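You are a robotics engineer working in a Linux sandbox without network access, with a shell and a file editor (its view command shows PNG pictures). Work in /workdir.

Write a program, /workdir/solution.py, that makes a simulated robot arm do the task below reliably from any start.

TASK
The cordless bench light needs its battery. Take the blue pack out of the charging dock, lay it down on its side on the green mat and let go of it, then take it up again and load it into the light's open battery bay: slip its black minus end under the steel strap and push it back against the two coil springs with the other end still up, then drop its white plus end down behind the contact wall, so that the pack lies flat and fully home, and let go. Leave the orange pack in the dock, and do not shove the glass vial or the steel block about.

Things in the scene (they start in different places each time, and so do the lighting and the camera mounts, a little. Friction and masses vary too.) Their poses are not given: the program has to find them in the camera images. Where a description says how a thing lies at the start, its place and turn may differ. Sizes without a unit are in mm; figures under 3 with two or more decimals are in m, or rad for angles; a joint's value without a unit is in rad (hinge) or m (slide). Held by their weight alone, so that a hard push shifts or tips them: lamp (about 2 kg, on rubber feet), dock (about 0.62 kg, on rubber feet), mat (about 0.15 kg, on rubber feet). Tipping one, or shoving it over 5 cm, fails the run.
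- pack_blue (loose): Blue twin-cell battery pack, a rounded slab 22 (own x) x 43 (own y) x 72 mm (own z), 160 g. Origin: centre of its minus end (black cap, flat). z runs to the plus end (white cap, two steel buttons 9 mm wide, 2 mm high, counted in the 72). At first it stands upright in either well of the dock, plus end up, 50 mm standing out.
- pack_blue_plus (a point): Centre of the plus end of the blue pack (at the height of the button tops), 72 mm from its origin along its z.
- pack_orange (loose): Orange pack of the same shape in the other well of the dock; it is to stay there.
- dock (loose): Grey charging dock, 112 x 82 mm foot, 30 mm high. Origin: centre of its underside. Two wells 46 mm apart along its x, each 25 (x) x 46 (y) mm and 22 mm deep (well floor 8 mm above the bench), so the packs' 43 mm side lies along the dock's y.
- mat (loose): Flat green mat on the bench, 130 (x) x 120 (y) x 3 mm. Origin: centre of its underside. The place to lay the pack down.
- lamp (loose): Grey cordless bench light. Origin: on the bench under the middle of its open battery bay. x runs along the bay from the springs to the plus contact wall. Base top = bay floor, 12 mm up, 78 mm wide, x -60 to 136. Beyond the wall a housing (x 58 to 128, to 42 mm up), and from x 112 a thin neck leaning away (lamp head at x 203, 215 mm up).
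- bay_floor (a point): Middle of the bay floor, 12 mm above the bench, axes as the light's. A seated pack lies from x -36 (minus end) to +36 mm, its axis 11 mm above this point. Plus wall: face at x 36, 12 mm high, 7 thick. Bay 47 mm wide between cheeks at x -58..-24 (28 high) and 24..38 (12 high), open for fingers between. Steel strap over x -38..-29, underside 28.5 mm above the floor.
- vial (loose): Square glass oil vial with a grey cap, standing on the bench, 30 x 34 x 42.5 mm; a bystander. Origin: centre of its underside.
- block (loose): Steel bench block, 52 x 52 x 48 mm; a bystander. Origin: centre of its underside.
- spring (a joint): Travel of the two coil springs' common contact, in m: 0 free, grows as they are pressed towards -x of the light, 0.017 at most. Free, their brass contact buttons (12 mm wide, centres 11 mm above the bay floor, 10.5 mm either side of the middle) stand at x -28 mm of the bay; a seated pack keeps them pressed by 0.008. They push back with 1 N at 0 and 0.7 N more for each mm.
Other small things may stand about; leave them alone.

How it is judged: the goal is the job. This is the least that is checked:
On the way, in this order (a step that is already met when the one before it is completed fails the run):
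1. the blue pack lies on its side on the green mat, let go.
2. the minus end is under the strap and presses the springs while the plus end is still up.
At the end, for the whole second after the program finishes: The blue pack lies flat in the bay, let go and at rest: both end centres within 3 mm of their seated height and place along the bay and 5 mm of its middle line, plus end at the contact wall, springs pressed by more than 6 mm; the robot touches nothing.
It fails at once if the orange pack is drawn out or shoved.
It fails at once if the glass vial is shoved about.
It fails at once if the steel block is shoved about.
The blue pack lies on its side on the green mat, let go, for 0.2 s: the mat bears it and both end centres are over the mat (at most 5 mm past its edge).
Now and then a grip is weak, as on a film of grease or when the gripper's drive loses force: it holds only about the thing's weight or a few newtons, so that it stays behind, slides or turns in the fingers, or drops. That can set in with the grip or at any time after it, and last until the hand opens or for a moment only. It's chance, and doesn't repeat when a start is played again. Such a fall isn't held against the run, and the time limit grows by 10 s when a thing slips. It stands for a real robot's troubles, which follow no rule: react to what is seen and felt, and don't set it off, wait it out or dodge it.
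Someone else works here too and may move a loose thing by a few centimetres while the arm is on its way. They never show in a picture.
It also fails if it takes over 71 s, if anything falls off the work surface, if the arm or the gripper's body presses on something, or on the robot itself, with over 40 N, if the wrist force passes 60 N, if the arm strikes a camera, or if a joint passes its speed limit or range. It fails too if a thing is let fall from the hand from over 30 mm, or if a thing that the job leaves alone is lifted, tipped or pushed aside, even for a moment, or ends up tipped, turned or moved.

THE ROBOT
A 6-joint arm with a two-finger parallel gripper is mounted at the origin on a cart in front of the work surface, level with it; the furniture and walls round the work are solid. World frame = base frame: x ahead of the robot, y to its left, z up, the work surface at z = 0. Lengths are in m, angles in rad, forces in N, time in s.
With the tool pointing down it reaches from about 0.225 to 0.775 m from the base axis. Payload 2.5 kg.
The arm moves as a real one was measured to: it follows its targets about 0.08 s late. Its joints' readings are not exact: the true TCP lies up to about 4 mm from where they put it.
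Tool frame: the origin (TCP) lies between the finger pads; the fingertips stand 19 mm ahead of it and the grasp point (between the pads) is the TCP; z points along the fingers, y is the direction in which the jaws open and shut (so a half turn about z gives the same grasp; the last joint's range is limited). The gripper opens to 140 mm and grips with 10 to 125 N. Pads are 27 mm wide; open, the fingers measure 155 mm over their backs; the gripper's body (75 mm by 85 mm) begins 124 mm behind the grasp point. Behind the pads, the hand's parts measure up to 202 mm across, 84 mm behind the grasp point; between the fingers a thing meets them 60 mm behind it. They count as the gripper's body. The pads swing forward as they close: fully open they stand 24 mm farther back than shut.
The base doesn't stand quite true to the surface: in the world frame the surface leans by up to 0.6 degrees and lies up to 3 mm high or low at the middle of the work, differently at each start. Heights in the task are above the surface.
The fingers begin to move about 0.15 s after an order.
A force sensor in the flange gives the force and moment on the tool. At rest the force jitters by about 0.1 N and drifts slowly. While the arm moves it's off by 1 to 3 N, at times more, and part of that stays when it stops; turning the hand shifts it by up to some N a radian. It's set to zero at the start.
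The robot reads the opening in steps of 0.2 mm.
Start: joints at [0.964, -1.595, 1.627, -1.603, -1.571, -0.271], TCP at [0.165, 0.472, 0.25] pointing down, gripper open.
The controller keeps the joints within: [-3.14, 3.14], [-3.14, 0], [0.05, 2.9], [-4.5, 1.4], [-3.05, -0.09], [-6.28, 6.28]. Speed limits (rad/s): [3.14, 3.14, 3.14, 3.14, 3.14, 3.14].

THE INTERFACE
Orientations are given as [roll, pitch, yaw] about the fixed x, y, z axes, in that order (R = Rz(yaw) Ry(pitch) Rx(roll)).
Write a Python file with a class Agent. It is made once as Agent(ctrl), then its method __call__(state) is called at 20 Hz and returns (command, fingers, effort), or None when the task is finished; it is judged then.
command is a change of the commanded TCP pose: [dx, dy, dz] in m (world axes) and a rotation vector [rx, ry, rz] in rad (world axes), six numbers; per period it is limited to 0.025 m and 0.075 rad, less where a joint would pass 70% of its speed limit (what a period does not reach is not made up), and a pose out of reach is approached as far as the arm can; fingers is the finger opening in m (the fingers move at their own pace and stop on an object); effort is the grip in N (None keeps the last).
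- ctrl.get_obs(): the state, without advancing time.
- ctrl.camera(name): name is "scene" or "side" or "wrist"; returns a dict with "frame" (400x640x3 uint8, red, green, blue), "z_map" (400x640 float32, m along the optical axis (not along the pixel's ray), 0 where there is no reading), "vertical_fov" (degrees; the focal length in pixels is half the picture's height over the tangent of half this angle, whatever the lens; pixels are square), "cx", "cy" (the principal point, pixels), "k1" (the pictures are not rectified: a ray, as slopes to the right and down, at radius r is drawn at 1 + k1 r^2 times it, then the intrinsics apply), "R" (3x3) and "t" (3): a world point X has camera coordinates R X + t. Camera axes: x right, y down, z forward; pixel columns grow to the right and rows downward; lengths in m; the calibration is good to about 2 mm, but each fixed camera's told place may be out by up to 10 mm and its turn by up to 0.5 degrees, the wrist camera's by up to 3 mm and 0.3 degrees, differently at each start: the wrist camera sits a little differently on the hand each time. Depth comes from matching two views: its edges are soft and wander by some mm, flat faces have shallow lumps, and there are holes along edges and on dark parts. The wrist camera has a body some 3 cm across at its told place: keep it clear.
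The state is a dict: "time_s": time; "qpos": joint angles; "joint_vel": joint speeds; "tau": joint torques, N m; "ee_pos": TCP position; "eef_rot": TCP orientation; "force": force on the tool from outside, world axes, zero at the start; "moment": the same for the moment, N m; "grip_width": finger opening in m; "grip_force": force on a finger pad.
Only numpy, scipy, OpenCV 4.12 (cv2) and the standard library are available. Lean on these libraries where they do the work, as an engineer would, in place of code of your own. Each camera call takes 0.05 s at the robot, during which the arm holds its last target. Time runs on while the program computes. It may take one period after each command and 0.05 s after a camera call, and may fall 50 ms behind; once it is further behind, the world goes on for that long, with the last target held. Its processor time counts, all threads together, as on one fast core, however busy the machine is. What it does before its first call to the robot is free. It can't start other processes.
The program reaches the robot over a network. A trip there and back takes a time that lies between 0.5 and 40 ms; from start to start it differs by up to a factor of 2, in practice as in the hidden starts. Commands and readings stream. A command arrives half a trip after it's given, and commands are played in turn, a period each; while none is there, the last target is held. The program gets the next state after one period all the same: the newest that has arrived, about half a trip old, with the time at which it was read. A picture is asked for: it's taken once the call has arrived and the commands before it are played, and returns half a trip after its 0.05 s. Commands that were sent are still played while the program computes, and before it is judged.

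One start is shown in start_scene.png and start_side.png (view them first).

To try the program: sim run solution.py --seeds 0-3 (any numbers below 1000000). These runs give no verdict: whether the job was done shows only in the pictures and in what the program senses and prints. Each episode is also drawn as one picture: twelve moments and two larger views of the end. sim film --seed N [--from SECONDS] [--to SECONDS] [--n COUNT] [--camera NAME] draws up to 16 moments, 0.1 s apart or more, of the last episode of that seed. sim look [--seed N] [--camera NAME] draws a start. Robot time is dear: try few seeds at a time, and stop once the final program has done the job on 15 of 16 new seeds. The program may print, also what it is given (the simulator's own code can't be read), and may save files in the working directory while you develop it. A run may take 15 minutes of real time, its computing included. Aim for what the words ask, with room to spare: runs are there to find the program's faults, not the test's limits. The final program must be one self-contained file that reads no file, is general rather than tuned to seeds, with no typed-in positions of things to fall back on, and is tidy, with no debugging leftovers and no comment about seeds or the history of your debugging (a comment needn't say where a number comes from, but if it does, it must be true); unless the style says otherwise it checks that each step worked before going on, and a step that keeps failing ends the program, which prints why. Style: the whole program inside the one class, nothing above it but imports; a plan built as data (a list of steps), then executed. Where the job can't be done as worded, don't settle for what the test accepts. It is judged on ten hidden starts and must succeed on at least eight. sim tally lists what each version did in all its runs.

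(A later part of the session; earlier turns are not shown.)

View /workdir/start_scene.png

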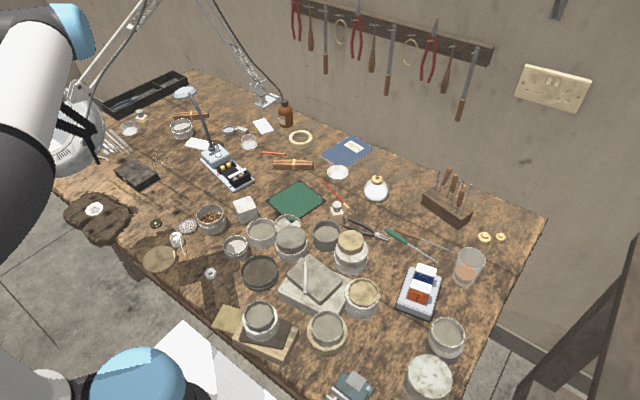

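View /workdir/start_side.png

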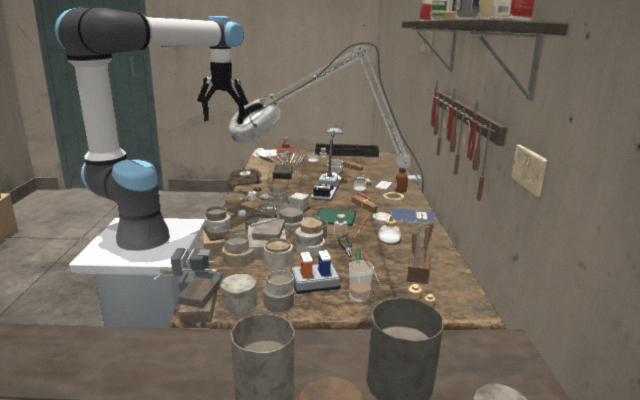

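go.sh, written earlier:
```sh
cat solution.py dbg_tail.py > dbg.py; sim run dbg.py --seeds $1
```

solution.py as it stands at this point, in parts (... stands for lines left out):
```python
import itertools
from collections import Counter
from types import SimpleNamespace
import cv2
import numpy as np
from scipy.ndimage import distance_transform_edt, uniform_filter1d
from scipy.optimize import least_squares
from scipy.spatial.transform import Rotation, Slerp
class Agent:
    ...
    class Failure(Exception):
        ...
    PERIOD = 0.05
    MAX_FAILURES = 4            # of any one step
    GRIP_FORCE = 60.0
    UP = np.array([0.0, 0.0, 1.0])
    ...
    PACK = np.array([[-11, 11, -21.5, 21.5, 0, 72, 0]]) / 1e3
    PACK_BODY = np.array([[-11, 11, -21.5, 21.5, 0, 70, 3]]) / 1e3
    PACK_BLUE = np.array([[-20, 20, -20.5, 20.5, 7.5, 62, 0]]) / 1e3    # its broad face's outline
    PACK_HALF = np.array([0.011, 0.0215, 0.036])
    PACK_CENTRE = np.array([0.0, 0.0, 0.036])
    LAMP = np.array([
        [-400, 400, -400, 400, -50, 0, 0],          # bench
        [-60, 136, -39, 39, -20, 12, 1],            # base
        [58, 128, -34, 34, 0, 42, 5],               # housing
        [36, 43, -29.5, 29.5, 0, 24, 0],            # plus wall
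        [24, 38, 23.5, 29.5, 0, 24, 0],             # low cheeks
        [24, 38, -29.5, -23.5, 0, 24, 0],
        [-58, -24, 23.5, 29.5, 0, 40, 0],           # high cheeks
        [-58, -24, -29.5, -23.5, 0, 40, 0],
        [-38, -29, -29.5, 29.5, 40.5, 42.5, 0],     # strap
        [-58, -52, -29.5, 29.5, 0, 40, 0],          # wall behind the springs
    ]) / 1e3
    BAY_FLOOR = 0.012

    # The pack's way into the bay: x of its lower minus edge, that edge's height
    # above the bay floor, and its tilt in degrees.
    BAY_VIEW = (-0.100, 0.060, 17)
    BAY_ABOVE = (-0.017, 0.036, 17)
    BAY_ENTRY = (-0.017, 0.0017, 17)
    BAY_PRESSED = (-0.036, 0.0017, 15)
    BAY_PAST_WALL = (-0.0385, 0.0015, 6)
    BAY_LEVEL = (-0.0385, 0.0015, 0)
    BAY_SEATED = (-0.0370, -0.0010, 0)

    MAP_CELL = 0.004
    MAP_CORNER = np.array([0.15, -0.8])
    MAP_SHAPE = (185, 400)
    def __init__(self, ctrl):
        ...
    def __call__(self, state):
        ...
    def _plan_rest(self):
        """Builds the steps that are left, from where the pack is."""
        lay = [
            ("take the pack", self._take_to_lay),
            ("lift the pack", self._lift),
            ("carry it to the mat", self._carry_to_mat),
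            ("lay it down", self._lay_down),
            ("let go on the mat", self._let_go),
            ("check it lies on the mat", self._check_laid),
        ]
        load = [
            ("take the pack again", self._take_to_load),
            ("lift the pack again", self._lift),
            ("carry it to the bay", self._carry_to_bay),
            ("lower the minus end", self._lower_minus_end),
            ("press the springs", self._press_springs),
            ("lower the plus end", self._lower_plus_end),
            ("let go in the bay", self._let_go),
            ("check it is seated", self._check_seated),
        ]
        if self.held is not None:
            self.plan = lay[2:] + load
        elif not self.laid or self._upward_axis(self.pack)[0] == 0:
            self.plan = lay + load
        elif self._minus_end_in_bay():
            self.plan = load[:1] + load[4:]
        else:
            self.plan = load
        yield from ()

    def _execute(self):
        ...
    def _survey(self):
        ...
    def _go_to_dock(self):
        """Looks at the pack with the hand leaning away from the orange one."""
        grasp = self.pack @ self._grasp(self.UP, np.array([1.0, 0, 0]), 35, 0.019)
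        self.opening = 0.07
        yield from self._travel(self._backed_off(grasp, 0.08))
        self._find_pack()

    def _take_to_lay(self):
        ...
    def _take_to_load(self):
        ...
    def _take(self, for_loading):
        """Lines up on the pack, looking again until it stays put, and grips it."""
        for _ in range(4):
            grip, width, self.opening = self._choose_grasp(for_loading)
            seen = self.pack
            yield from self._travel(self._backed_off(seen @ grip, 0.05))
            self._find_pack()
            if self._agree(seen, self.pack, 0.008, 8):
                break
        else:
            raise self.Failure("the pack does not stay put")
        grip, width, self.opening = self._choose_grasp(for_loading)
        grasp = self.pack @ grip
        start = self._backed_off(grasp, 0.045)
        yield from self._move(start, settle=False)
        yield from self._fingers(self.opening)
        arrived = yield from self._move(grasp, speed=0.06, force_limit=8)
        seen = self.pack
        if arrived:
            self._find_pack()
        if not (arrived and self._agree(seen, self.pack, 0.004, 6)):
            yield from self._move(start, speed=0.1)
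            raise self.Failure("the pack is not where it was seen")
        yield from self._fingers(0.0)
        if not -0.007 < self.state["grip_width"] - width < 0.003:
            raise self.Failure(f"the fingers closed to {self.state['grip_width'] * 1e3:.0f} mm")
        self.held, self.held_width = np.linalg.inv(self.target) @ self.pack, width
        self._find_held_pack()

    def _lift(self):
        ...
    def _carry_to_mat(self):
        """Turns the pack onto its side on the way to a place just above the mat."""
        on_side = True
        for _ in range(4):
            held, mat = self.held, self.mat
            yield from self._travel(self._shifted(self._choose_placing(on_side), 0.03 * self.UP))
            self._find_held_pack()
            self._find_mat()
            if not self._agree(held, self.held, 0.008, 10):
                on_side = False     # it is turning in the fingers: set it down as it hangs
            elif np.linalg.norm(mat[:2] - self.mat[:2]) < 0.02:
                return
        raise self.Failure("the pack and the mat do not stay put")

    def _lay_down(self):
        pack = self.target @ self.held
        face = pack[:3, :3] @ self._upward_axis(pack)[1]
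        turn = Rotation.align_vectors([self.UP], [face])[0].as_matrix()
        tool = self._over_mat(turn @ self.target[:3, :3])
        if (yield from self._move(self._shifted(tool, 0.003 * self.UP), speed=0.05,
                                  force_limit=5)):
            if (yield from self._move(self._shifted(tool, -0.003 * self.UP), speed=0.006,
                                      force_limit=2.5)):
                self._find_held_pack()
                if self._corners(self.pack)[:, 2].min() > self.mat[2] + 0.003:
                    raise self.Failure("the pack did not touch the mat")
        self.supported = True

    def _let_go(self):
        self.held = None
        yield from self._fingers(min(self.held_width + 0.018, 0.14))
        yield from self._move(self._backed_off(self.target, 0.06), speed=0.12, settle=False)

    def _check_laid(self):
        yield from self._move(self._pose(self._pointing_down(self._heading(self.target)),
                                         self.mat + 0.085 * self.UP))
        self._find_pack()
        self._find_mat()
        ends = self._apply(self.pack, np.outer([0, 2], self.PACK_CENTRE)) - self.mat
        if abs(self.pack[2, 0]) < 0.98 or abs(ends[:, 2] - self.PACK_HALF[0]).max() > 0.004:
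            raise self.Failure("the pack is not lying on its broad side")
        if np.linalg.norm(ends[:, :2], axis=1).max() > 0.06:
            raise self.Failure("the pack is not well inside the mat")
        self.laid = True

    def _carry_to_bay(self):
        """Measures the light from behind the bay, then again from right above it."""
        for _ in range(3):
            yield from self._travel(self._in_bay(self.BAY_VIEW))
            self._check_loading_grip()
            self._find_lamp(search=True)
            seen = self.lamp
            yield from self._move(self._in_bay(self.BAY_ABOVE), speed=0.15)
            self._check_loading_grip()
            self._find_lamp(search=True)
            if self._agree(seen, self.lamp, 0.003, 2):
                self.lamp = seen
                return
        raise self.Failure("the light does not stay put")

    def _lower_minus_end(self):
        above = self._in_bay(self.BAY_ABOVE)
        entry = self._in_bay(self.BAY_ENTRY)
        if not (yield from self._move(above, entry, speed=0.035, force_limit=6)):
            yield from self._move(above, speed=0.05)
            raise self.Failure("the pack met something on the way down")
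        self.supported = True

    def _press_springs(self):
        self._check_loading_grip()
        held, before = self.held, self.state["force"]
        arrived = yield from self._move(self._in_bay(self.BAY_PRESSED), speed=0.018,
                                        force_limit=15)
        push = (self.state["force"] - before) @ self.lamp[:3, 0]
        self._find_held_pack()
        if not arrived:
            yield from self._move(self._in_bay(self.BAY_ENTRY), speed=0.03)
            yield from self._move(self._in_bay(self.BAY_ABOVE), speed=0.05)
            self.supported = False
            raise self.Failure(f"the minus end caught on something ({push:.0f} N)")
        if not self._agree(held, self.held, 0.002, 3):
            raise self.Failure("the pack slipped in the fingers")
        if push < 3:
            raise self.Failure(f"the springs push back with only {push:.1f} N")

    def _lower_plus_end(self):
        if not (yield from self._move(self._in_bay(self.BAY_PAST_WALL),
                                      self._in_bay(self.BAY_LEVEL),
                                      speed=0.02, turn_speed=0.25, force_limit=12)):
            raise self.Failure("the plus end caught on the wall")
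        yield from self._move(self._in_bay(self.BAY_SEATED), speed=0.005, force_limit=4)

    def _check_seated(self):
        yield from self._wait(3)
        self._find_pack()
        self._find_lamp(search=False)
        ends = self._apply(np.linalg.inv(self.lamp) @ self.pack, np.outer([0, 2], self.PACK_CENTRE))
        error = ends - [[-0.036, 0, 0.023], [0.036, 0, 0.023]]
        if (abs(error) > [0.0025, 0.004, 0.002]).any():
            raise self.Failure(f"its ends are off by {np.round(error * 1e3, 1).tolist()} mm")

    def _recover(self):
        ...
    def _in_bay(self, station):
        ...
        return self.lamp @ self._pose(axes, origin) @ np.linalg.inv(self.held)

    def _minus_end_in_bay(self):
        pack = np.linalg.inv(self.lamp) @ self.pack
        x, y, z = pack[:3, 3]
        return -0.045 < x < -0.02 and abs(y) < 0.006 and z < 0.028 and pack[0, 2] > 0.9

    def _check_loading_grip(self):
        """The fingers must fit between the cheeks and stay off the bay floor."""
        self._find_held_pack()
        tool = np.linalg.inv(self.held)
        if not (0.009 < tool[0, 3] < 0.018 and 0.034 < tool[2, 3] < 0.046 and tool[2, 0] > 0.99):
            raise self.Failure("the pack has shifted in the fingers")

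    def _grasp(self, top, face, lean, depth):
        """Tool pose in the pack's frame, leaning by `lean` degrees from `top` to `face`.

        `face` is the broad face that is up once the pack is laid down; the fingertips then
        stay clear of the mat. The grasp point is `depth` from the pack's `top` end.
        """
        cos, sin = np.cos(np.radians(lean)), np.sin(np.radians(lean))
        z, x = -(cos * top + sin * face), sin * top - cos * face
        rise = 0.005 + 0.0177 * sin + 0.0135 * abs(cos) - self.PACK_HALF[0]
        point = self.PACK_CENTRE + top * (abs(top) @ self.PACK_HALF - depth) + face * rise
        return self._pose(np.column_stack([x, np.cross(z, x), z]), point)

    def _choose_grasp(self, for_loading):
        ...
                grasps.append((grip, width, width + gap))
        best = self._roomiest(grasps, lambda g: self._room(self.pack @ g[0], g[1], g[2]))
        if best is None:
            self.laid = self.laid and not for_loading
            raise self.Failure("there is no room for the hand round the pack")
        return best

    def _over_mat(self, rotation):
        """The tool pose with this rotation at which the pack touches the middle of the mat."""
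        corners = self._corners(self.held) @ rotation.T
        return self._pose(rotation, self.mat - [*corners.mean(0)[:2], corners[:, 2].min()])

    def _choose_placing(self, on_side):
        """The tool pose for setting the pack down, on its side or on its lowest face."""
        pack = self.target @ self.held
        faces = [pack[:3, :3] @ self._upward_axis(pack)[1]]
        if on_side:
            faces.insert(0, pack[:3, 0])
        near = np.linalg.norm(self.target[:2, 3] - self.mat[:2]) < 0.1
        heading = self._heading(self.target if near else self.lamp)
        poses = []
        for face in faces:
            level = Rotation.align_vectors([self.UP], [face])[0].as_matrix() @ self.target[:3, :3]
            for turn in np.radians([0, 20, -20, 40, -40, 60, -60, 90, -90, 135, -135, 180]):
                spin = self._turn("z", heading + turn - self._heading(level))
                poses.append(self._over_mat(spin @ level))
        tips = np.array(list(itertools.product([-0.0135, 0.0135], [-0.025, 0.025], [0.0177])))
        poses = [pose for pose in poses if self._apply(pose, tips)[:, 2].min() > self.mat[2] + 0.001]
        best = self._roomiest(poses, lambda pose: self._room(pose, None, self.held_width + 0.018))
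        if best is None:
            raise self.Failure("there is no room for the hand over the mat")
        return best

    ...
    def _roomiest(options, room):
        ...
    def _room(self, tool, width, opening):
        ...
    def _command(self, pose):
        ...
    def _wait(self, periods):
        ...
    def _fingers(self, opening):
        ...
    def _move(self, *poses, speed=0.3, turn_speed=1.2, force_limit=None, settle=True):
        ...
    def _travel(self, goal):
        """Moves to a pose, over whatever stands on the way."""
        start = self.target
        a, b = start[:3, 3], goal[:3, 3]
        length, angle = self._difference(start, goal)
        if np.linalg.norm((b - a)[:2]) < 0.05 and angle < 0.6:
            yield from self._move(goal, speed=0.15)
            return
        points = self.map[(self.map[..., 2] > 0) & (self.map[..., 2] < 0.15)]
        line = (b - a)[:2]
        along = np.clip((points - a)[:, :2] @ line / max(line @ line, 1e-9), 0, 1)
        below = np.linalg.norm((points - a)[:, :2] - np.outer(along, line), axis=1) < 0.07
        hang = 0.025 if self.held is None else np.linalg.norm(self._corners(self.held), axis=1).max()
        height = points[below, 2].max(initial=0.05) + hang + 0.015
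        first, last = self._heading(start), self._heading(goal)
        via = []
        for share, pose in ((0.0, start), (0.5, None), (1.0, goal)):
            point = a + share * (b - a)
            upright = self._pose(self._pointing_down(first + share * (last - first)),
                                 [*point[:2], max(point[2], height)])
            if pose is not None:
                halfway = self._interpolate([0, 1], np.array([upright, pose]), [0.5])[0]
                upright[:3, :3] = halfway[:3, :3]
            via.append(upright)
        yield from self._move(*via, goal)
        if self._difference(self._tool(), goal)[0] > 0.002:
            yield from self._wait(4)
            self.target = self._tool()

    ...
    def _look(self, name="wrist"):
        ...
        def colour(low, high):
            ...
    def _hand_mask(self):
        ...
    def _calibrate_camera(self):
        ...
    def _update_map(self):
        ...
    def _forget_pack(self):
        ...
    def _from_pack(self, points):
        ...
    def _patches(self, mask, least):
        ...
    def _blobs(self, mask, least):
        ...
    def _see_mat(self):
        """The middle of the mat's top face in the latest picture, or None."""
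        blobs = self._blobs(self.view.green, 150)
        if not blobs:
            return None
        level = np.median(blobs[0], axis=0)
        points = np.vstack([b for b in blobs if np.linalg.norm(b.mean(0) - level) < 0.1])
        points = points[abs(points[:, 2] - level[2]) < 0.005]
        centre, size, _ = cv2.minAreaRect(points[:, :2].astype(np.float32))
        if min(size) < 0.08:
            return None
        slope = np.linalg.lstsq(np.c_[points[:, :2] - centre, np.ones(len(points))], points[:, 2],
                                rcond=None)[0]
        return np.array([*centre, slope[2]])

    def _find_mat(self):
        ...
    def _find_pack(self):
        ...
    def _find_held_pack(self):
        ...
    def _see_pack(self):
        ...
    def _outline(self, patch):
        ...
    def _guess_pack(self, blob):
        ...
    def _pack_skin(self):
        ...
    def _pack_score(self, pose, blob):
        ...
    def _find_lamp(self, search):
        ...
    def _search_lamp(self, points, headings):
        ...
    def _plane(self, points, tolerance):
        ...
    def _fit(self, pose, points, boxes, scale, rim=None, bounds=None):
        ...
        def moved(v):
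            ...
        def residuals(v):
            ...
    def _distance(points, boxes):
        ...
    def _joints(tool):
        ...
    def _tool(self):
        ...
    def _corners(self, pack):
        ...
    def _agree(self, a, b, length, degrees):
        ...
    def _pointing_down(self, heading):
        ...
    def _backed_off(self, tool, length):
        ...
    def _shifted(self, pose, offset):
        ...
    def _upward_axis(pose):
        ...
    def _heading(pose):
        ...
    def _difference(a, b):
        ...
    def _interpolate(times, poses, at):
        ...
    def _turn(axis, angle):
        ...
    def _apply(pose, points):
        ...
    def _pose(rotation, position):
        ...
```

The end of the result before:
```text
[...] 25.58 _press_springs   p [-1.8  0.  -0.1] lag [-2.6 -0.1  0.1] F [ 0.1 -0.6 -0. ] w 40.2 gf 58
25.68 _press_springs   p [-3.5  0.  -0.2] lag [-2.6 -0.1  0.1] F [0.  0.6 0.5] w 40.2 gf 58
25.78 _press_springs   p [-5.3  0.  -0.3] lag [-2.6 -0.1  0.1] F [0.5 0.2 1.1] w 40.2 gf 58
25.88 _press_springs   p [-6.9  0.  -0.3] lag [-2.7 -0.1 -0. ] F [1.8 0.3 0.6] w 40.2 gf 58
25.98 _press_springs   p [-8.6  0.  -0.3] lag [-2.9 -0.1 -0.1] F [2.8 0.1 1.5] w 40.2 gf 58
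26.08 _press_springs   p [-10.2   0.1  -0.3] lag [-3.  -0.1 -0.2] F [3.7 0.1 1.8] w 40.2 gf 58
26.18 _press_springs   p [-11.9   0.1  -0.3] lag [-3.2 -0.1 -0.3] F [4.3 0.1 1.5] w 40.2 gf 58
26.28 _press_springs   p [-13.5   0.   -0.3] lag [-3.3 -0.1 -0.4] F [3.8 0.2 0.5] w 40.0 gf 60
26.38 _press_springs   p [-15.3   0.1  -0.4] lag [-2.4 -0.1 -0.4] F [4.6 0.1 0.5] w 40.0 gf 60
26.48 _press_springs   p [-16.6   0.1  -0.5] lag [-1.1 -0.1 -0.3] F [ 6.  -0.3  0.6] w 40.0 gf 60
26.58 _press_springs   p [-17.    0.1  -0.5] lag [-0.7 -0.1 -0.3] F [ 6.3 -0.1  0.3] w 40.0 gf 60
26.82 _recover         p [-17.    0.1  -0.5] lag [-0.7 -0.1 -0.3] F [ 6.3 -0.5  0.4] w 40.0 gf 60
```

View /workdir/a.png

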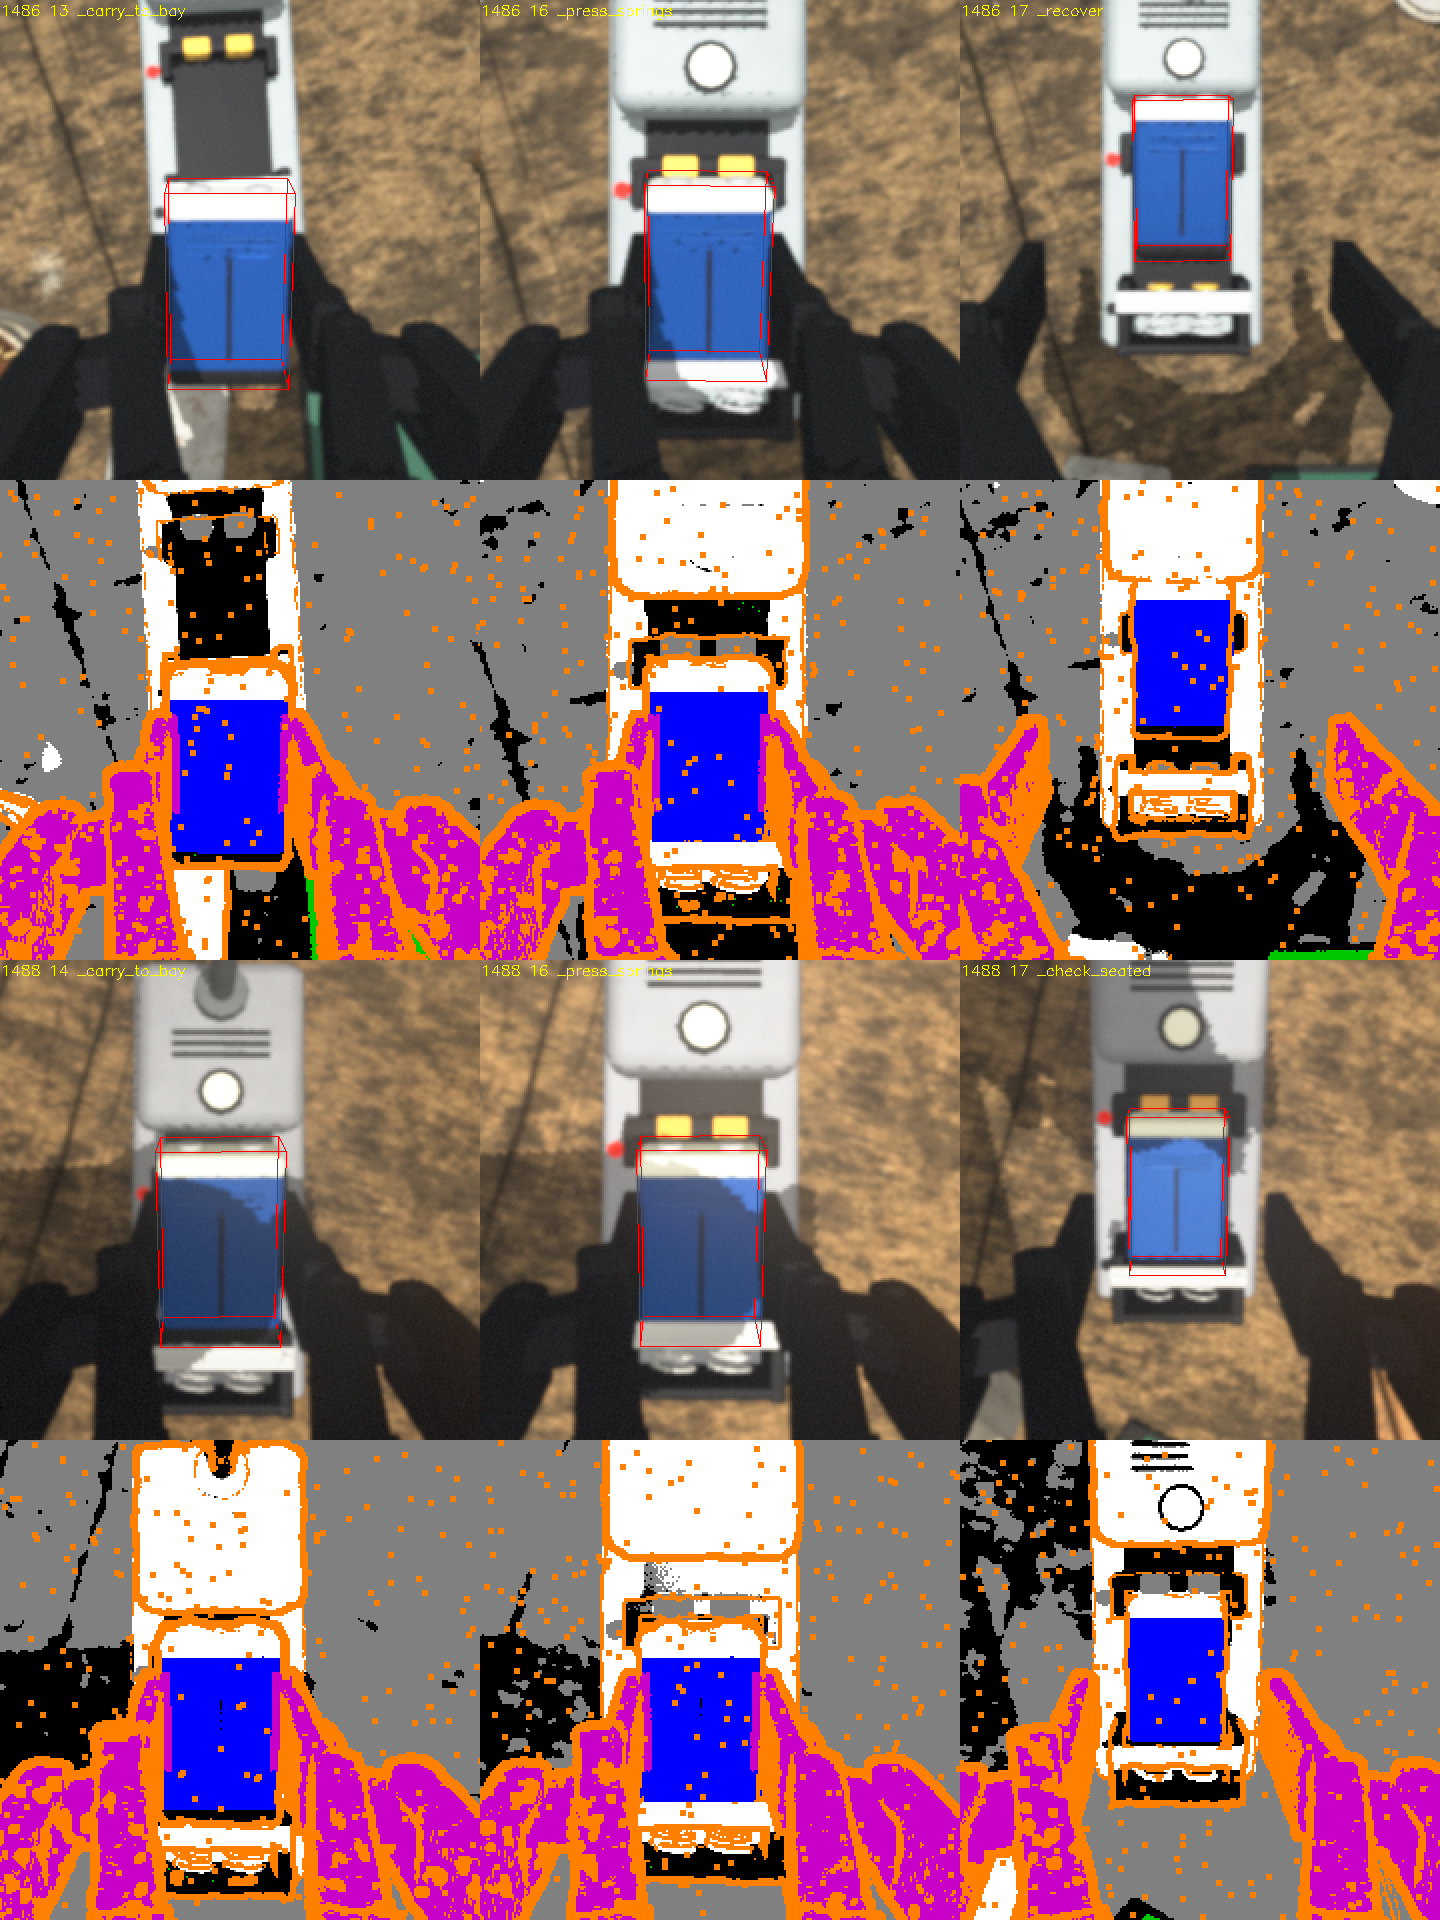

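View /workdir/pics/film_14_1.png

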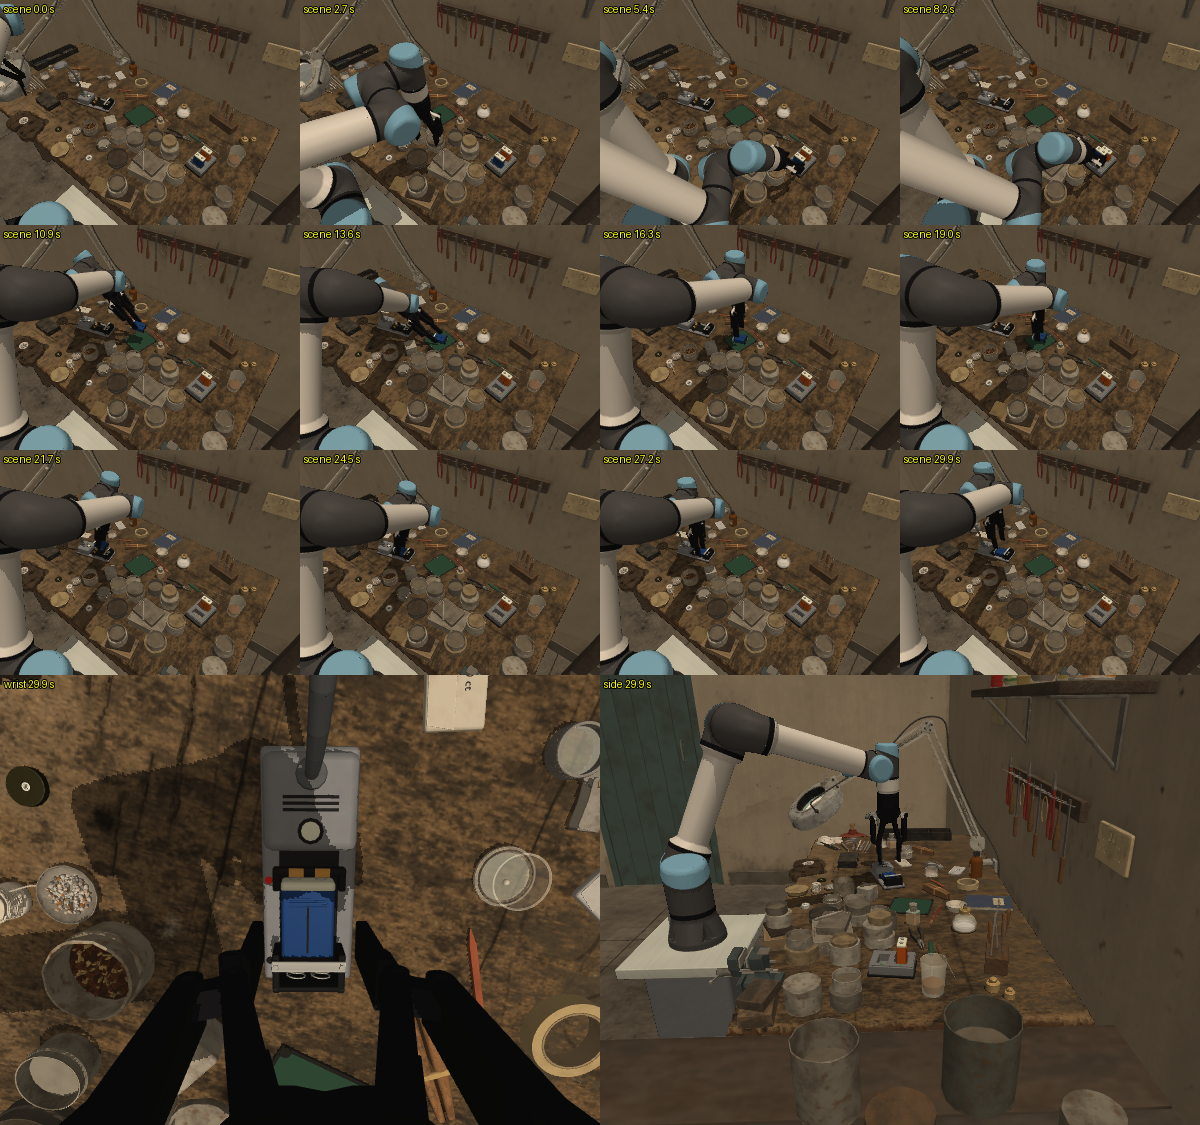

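```bash
cd /workdir; cat > ed.py <<'E'
s=open('solution.py').read()
def rep(a,b):
    global s
    assert s.count(a)==1,(s.count(a),a)
    s=s.replace(a,b)
def between(a,b,new):
    global s
    i=s.index(a);j=s.index(b,i); s=s[:i]+new+s[j:]
def done(): open('solution.py','w').write(s)
E
python3 - <<'E'
from ed import *
rep("self._upward_axis(self.pack)[0] == 0:","self._upward_axis(self.pack)[0] != 0:")
between("    BAY_PRESSED =","\n    MAP_CELL","""    BAY_PRESSED = (-0.037, 0.0017, 15)
    BAY_PAST_WALL = (-0.0395, 0.0017, 6)
    BAY_LEVEL = (-0.0395, 0.0017, 0)
    BAY_AT_WALL = (-0.0375, 0.0017, 0)
    BAY_SEATED = (-0.0375, -0.0010, 0)
""")
rep("self._choose_placing(on_side), 0.03 * self.UP","self._choose_placing(on_side), 0.05 * self.UP")
between("    def _lay_down(","    def _let_go(",'''    def _lay_down(self):
        """Lowers the pack in stages, levelling it each time, until the mat is felt."""
        for gap, speed, limit in ((0.015, 0.07, 6), (0.002, 0.03, 5), (-0.003, 0.006, 2.5)):
            pack = self.target @ self.held
            level = self._levelled(pack[:3, :3] @ self._upward_axis(pack)[1])
            arrived = yield from self._move(self._shifted(self._over_mat(level), gap * self.UP),
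                                            speed=speed, turn_speed=0.4, force_limit=limit)
            self._find_held_pack()
            if self._corners(self.pack)[:, 2].min() < self.mat[2] + (0.0005 if arrived else 0.003):
                self.supported = True
                return
        raise self.Failure("the pack did not touch the mat")

''')
between("        yield from self._move(self._pose(self._pointing_down(self._heading(self.target)),","        self._find_pack()","")
rep("self._backed_off(self.target, 0.06), speed=0.12, settle=False)","self._backed_off(self.target, 0.06), speed=0.12)")
rep("""                self.lamp = seen
""","")
between("    def _press_springs(","    def _lower_plus_end(",'''    def _press_springs(self):
        """Pushes the minus end under the strap; after a small slip it pushes the rest."""
        self._check_loading_grip()
        self._find_lamp(search=False)
        rest = self.state["force"]
        compressed = (np.linalg.inv(self.lamp) @ self.pack)[0, 3] < -0.029
        for _ in range(2):
            held = self.held
            arrived = yield from self._move(self._in_bay(self.BAY_PRESSED), speed=0.018,
                                            force_limit=15)
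            push = (self.state["force"] - rest) @ self.lamp[:3, 0]
            self._find_held_pack()
            if arrived and self._agree(held, self.held, 0.0012, 2) and (push > 3 or compressed):
                return
            if not (arrived and self._grip_fits_bay()):
                break
        yield from self._move(self._shifted(self.target, 0.012 * self.lamp[:3, 0]), speed=0.03,
                              force_limit=20)
        raise self.Failure(f"the pack slipped or caught; the springs pushed with {push:.1f} N")

''')
rep("""                                      self._in_bay(self.BAY_LEVEL),
""","""                                      self._in_bay(self.BAY_LEVEL), self._in_bay(self.BAY_AT_WALL),
""")
rep("""    def _check_seated(self):
        yield from self._wait(3)
""","""    def _check_seated(self):
        yield from self._wait(2)
""")
rep("""    def _check_laid(self):
""","""    def _check_laid(self):
        yield from self._wait(2)
""")
between("    def _check_loading_grip(","    def _grasp(",'''    def _grip_fits_bay(self):
        """The fingers must fit between the cheeks and stay off the bay floor."""
        tool = np.linalg.inv(self.held)
        return 0.009 < tool[0, 3] < 0.018 and 0.034 < tool[2, 3] < 0.046 and tool[2, 0] > 0.99

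    def _check_loading_grip(self):
        self._find_held_pack()
        if not self._grip_fits_bay():
            raise self.Failure("the pack has shifted in the fingers")

''')
rep("""        faces = [pack[:3, :3] @ self._upward_axis(pack)[1]]
""","""        faces = sorted([*pack[:3, :3].T, *-pack[:3, :3].T], key=lambda face: -face[2])[:4]
""")
rep("            level = Rotation.align_vectors([self.UP], [face])[0].as_matrix() @ self.target[:3, :3]\n","            level = self._levelled(face)\n")
rep("    def _over_mat(",'''    def _levelled(self, face):
        """The tool's rotation after the least turn that makes a direction point up."""
        return Rotation.align_vectors([self.UP], [face])[0].as_matrix() @ self.target[:3, :3]

    def _over_mat(''')
rep("on its side or on its lowest face","on its side or as it hangs")
rep("min(size) < 0.08","min(size) < 0.05")
between("        hang = 0.025 if","        first, last =","""        top = points[below, 2].max(initial=0.04)
        if self.held is None:
            height = max(top, self._corners(self.pack)[:, 2].max()) + 0.04
        else:
            height = top + np.linalg.norm(self._corners(self.held), axis=1).max() + 0.015
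""")
done()
E
rm d/r*; sh go.sh 2-7 | grep -v drawn
```

```text
seed 2: ran (32.59 s, 1.75 s of it while the program computed)
  peaks (forces smoothed over 0.04 s; joint_speed as a share of its limit): {'wrist_N': 9.17, 'joint_speed': 0.54}; upsets: ['mat was moved 19 mm at 10.3 s']
  printed:
    tag 1599
    31.1 s: the pack is seated in the light.
seed 3: ran (32.05 s, 1.93 s of it while the program computed)
  peaks (forces smoothed over 0.04 s; joint_speed as a share of its limit): {'wrist_N': 8.86, 'joint_speed': 0.44}; upsets: ['mat was moved 25 mm at 9.5 s']
  printed:
    tag 1595
    30.6 s: the pack is seated in the light.
seed 4: ran (31.34 s, 1.85 s of it while the program computed)
  peaks (forces smoothed over 0.04 s; joint_speed as a share of its limit): {'wrist_N': 8.84, 'joint_speed': 0.45}
  printed:
    tag 1598
    29.9 s: the pack is seated in the light.
seed 5: ran (31.14 s, 1.61 s of it while the program computed)
  peaks (forces smoothed over 0.04 s; joint_speed as a share of its limit): {'wrist_N': 8.77, 'joint_speed': 0.45}
  printed:
    tag 1600
    29.7 s: the pack is seated in the light.
seed 6: ran (32.07 s, 1.68 s of it while the program computed)
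  peaks (forces smoothed over 0.04 s; joint_speed as a share of its limit): {'wrist_N': 8.82, 'joint_speed': 0.53}
  printed:
    tag 1632
    30.6 s: the pack is seated in the light.
seed 7: ran (30.84 s, 1.22 s of it while the program computed)
  peaks (forces smoothed over 0.04 s; joint_speed as a share of its limit): {'wrist_N': 9.64, 'joint_speed': 0.44}
  printed:
    tag 1635
    29.4 s: the pack is seated in the light.
6 run
```

```bash
cd /workdir; for f in d/r*.txt; do echo $f; grep -E 'room|lamp|guarded.*(0\.00[56]|0\.018|0\.02,|0\.035)' $f | cut -c1-170; done; python3 -c "
import cv2,glob,numpy as np
fs=sorted(glob.glob('pics/film_16_*'));print(fs)
I=[cv2.imread(f)[675:,:600] for f in fs]
cv2.imwrite('a.png',np.vstack([np.hstack(I[:3]),np.hstack(I[3:])]))"; ls pics
```

View /workdir/a.png

```text
d/r1595.txt
4.15       room 1.56 [ 488.9 -169.3   53.6] [179.1 -42.1   0. ]
5.09       room 1.60 [ 489.5 -170.7   54. ] [-179.8  -41.7    0.2]
8.38       room 1.13 [591.9 224.   24.5] [-180.    48.8   90. ]
11.22       room 0.67 [578.2 239.3  29.9] [-180.    48.9   90. ]
11.22       room 0.65 [572.4 238.6  29.9] [180.   48.9 110. ]
11.22       room 2.15 [583.9 238.   29.9] [180.   48.9  70. ]
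14.74    guarded {'speed': 0.006, 'turn_speed': 0.4, 'force_limit': 2.5} False dF [-1.3  0.3  2.3] left [ 0.1 -0.  -3.1]
16.37       room 1.76 [579.7 227.   25.2] [179.3   0.5  69.6]
17.91       room 1.26 [577.5 226.3  22.4] [ 1.794e+02 -1.000e-01  6.900e+01]
22.36    lamp [487.4 399.4  -5.2] [-0.4  0.4 92.9] pack in lamp [-103.3    3.7   79.5] [  0.5 -17.5  -3.1]
23.70    lamp [487.7 399.   -4.1] [-0.5  0.6 92.8] pack in lamp [-19.9   0.4  57.3] [  0.1 -17.    0.1]
25.24    guarded {'speed': 0.035, 'force_limit': 6} True dF [0.1 0.6 0.4] left [0.1 0.1 0.3]
25.33    lamp [488.  399.1  -3.9] [-0.5  0.6 92.8] pack in lamp [-20.5   0.9  23.7] [  0.  -17.1   0. ]
26.79    guarded {'speed': 0.018, 'force_limit': 15} True dF [-0.7  7.9 -0.5] left [ 0.4 -1.  -0.2]
28.32    guarded {'speed': 0.02, 'turn_speed': 0.25, 'force_limit': 12} True dF [ 0.9 -4.3  1. ] left [ 0.  -0.7 -0.2]
29.02    guarded {'speed': 0.005, 'force_limit': 4} False dF [-0.5 -3.1  0.4] left [ 0.1 -0.9 -1.5]
30.57    lamp [488.4 397.7  -3.6] [-0.5  0.5 92.8] pack in lamp [-36.3   0.5  23.1] [ 0.1 -0.3 -0.4]
d/r1598.txt
4.17       room 1.53 [ 490.6 -204.7   62. ] [-179.7  -40.9  -19.1]
5.12       room 1.45 [ 490.8 -204.1   62.4] [179.3 -41.4 -18.1]
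8.32       room 0.65 [581.5 187.8  36.6] [180.   47.8  80. ]
8.32       room 0.92 [575.7 188.   36.6] [-180.    47.8  100. ]
8.32       room 2.16 [586.9 185.6  36.6] [180.   47.8  60. ]
13.85    guarded {'speed': 0.006, 'turn_speed': 0.4, 'force_limit': 2.5} False dF [0.  0.6 2.3] left [ 0.4 -0.2 -3.1]
15.55       room 1.62 [589.3 169.4  29.6] [179.7   0.4  59.3]
17.10       room 1.24 [586.8 169.4  27.1] [-179.5    0.7   59.8]
21.66    lamp [ 5.482e+02  3.628e+02 -2.000e-01] [ 0.3  0.8 75.5] pack in lamp [-103.3   -4.2   86.7] [ -0.3 -17.8   4.6]
23.00    lamp [549.  362.5   1. ] [ 0.2  0.9 75.6] pack in lamp [-20.3   1.   57. ] [  0.1 -17.1  -0.1]
24.52    guarded {'speed': 0.035, 'force_limit': 6} True dF [-0.4  0.6  0.1] left [0.1 0.1 0.2]
24.61    lamp [549.  362.6   1.3] [ 0.2  1.  75.6] pack in lamp [-20.4   0.1  23.7] [  0. -17.   0.]
26.07    guarded {'speed': 0.018, 'force_limit': 15} True dF [2.8 8.3 0.1] left [-0.1 -1.  -0.4]
27.61    guarded {'speed': 0.02, 'turn_speed': 0.25, 'force_limit': 12} True dF [-0.7 -2.8  1.8] left [-0.2 -0.8 -0.3]
28.36    guarded {'speed': 0.005, 'force_limit': 4} False dF [-1.7 -4.5  0.3] left [-0.2 -1.  -1.4]
29.86    lamp [549.  361.6   1.5] [ 0.2  0.9 75.7] pack in lamp [-36.2  -0.1  23. ] [ 0.  -0.4 -0.1]
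d/r1599.txt
4.45       room 0.78 [ 564.9 -215.4   58.8] [179.5 -42.3 162.3]
4.45       room 1.23 [ 564.9 -215.4   65.8] [179.5 -42.3 162.3]
5.41       room 0.89 [ 565.2 -215.5   59.5] [-179.6  -41.8  161.1]
5.41       room 1.35 [ 565.2 -215.5   66.5] [-179.6  -41.8  161.1]
8.72       room 1.11 [561.5 226.8  32.3] [-180.    48.5   80. ]
11.51       room 1.81 [586.3 207.2  32.7] [180.   48.4  80. ]
15.11    guarded {'speed': 0.006, 'turn_speed': 0.4, 'force_limit': 2.5} False dF [-1.4  0.5  2.2] left [ 0.1 -0.1 -2.8]
16.75       room 1.62 [583.1 187.2  27.4] [179.9   0.2  80.5]
18.25       room 1.36 [580.8 186.5  24.8] [179.7  -0.   80.2]
22.88    lamp [502.3 409.6  -0.8] [-0.2  0.1 75.6] pack in lamp [-93.9  -0.3  88.3] [  0.2 -17.1   4.3]
24.18    lamp [5.023e+02 4.097e+02 1.000e-01] [-0.3  0.2 75.5] pack in lamp [-20.4  -0.1  54.5] [  0.1 -17.9   0. ]
25.75    guarded {'speed': 0.035, 'force_limit': 6} True dF [-0.8 -0.8  0.1] left [0.1 0.1 0.2]
25.84    lamp [5.025e+02 4.099e+02 2.000e-01] [-0.2  0.2 75.6] pack in lamp [-20.5  -0.1  24. ] [ -0.  -16.9  -0. ]
27.32    guarded {'speed': 0.018, 'force_limit': 15} True dF [2.4 8.  0.3] left [-0.1 -1.  -0.5]
28.92    guarded {'speed': 0.02, 'turn_speed': 0.25, 'force_limit': 12} True dF [ 0.2 -2.4  1.7] left [-0.2 -0.8 -0.3]
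29.62    guarded {'speed': 0.005, 'force_limit': 4} False dF [-1.6 -4.1 -0.3] left [-0.2 -1.1 -1.5]
31.12    lamp [502.5 408.9   0.7] [-0.4  0.2 75.4] pack in lamp [-36.1   0.4  23.2] [-0.1 -0.2 -0.3]
d/r1600.txt
3.97       room 1.40 [ 484.7 -168.7   55. ] [-179.2  -41.2  -19. ]
4.91       room 1.35 [ 485.1 -168.2   55.2] [-179.1  -41.6  -19.4]
8.06       room 1.77 [588.9 214.5  29.6] [180.   47.7  80. ]
13.81    guarded {'speed': 0.006, 'turn_speed': 0.4, 'force_limit': 2.5} False dF [-0.  -0.2  1.8] left [-0.2  0.  -2.7]
15.47       room 1.81 [586.6 198.   26.9] [179.7  -0.2  80. ]
16.92       room 1.44 [584.3 197.5  24.3] [-180.    -0.3   80.3]
21.54    lamp [479.4 407.3  -1. ] [ 0.1  0.  79.5] pack in lamp [-102.4    1.7   84.9] [ -0.  -17.    0.5]
22.89    lamp [479.3 407.2   0. ] [-0.   0.1 79.5] pack in lamp [-20.2  -0.   57.1] [  0.1 -17.2   0. ]
24.39    guarded {'speed': 0.035, 'force_limit': 6} True dF [-0.3 -0.5  0.2] left [0.2 0.1 0.3]
24.47    lamp [4.794e+02 4.073e+02 2.000e-01] [-0.   0.2 79.5] pack in lamp [-20.7   0.2  23.9] [ -0.  -16.9   0. ]
25.92    guarded {'speed': 0.018, 'force_limit': 15} True dF [1.6 8.6 0.3] left [ 0.  -0.9 -0.4]
27.50    guarded {'speed': 0.02, 'turn_speed': 0.25, 'force_limit': 12} True dF [ 0.2 -1.9  1. ] left [-0.1 -0.7 -0.2]
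28.20    guarded {'speed': 0.005, 'force_limit': 4} False dF [-1.4 -3.8 -0.1] left [-0.1 -0.9 -1.5]
29.68    lamp [479.6 406.3   0.6] [-0.   0.1 79.7] pack in lamp [-36.5   1.   23.1] [ 0.1 -0.2 -0.7]
d/r1632.txt
4.83       room 0.71 [ 573.1 -227.8   70.9] [179.1 -42.3 162.8]
4.83       room 0.52 [ 572.7 -227.5   63.9] [179.1 -37.3 162.7]
4.83       room 0.95 [ 572.7 -227.6   70.9] [179.1 -37.3 162.7]
4.83       room 0.71 [ 572.1 -227.4   63.9] [179.2 -32.3 162.6]
4.83       room 1.17 [ 572.1 -227.5   70.9] [179.2 -32.3 162.6]
5.72       room 0.78 [ 573.7 -225.4   70.4] [-179.2  -42.3  162.5]
5.72       room 0.58 [ 573.3 -225.3   63.4] [-179.3  -37.3  162.5]
5.72       room 1.01 [ 573.3 -225.3   70.4] [-179.3  -37.3  162.5]
9.12       room 1.27 [579.9 201.6  40.6] [180.   53.1  90. ]
14.55    guarded {'speed': 0.006, 'turn_speed': 0.4, 'force_limit': 2.5} False dF [-0.6  0.7  2. ] left [ 0.1 -0.1 -2.9]
16.25       room 1.71 [579.3 174.8  30.1] [-179.9    0.4   90.4]
17.79       room 1.06 [576.8 174.   27.2] [-179.7    0.4   90.1]
22.43    lamp [496.4 410.9   1.4] [ 0.4  0.6 85.4] pack in lamp [-98.7 -10.5  92.3] [ -0.5 -17.5   4.7]
23.74    lamp [497.  411.3   2.2] [ 0.4  0.7 85.6] pack in lamp [-20.7   1.   57.5] [  0.1 -16.9  -0.2]
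25.22    guarded {'speed': 0.035, 'force_limit': 6} True dF [0.1 0.4 0.6] left [0.1 0.1 0.2]
25.31    lamp [496.9 411.6   2.3] [ 0.4  0.7 85.6] pack in lamp [-20.6   0.   23.8] [  0.  -17.1   0. ]
26.80    guarded {'speed': 0.018, 'force_limit': 15} True dF [ 1.5  8.1 -0.7] left [ 0.1 -1.  -0.3]
28.34    guarded {'speed': 0.02, 'turn_speed': 0.25, 'force_limit': 12} True dF [-0.  -3.3 -0.1] left [-0.1 -0.8 -0.3]
29.09    guarded {'speed': 0.005, 'force_limit': 4} False dF [-1.8 -4.6  0.1] left [-0.  -1.  -1.3]
30.59    lamp [497.4 410.6   2.7] [ 0.3  0.6 85.7] pack in lamp [-36.5   0.8  23.2] [-0.2 -0.2 -0.4]
d/r1635.txt
3.93       room 1.42 [ 460.6 -243.5   55.7] [-179.2  -41.9   -7.6]
4.83       room 1.44 [ 461.2 -243.3   56.2] [-178.7  -41.5   -7.1]
7.98       room 2.11 [593.  206.9  31.8] [180.   48.1  80. ]
13.49    guarded {'speed': 0.006, 'turn_speed': 0.4, 'force_limit': 2.5} False dF [-0.1 -0.1  2.9] left [ 0.2 -0.1 -2.8]
15.12       room 1.86 [596.2 191.4  29.9] [179.8   0.2  81.1]
16.57       room 1.36 [594.  190.8  27. ] [1.796e+02 1.000e-01 8.070e+01]
21.22    lamp [493.5 418.6   1.1] [-0.3  0.2 80.6] pack in lamp [-98.6   5.8  83.4] [  0.4 -17.1  -0.7]
22.51    lamp [493.7 418.7   2.3] [-0.4  0.3 80.6] pack in lamp [-20.5   0.4  57. ] [  0.1 -17.1  -0. ]
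24.02    guarded {'speed': 0.035, 'force_limit': 6} True dF [-0.   0.4 -1.1] left [0.2 0.1 0.3]
24.10    lamp [493.5 418.8   2.4] [-0.5  0.4 80.5] pack in lamp [-20.5  -0.1  23.8] [  0.1 -17.1   0.1]
25.54    guarded {'speed': 0.018, 'force_limit': 15} True dF [2.  8.2 2.3] left [-0.  -1.  -0.4]
27.13    guarded {'speed': 0.02, 'turn_speed': 0.25, 'force_limit': 12} True dF [-0.3 -2.1 -0.9] left [-0.1 -0.8 -0.3]
27.83    guarded {'speed': 0.005, 'force_limit': 4} False dF [-1.4 -4.5  0.4] left [-0.1 -1.  -1.4]
29.38    lamp [493.9 418.    2.8] [-0.4  0.3 80.5] pack in lamp [-36.6   0.6  23.1] [-0.  -0.3  0. ]
[]
film_10_0.png
film_10_1.png
film_12_0.png
film_12_1.png
film_14_0.png
film_14_1.png
film_20_2.png
film_20_3.png
film_20_4.png
film_20_5.png
film_20_6.png
film_20_7.png
film_8_0.png
film_8_1.png
Traceback (most recent call last):
  File "<string>", line 5, in <module>
    cv2.imwrite('a.png',np.vstack([np.hstack(I[:3]),np.hstack(I[3:])]))
                                   ~~~~~~~~~^^^^^^^
ValueError: need at least one array to concatenate
```

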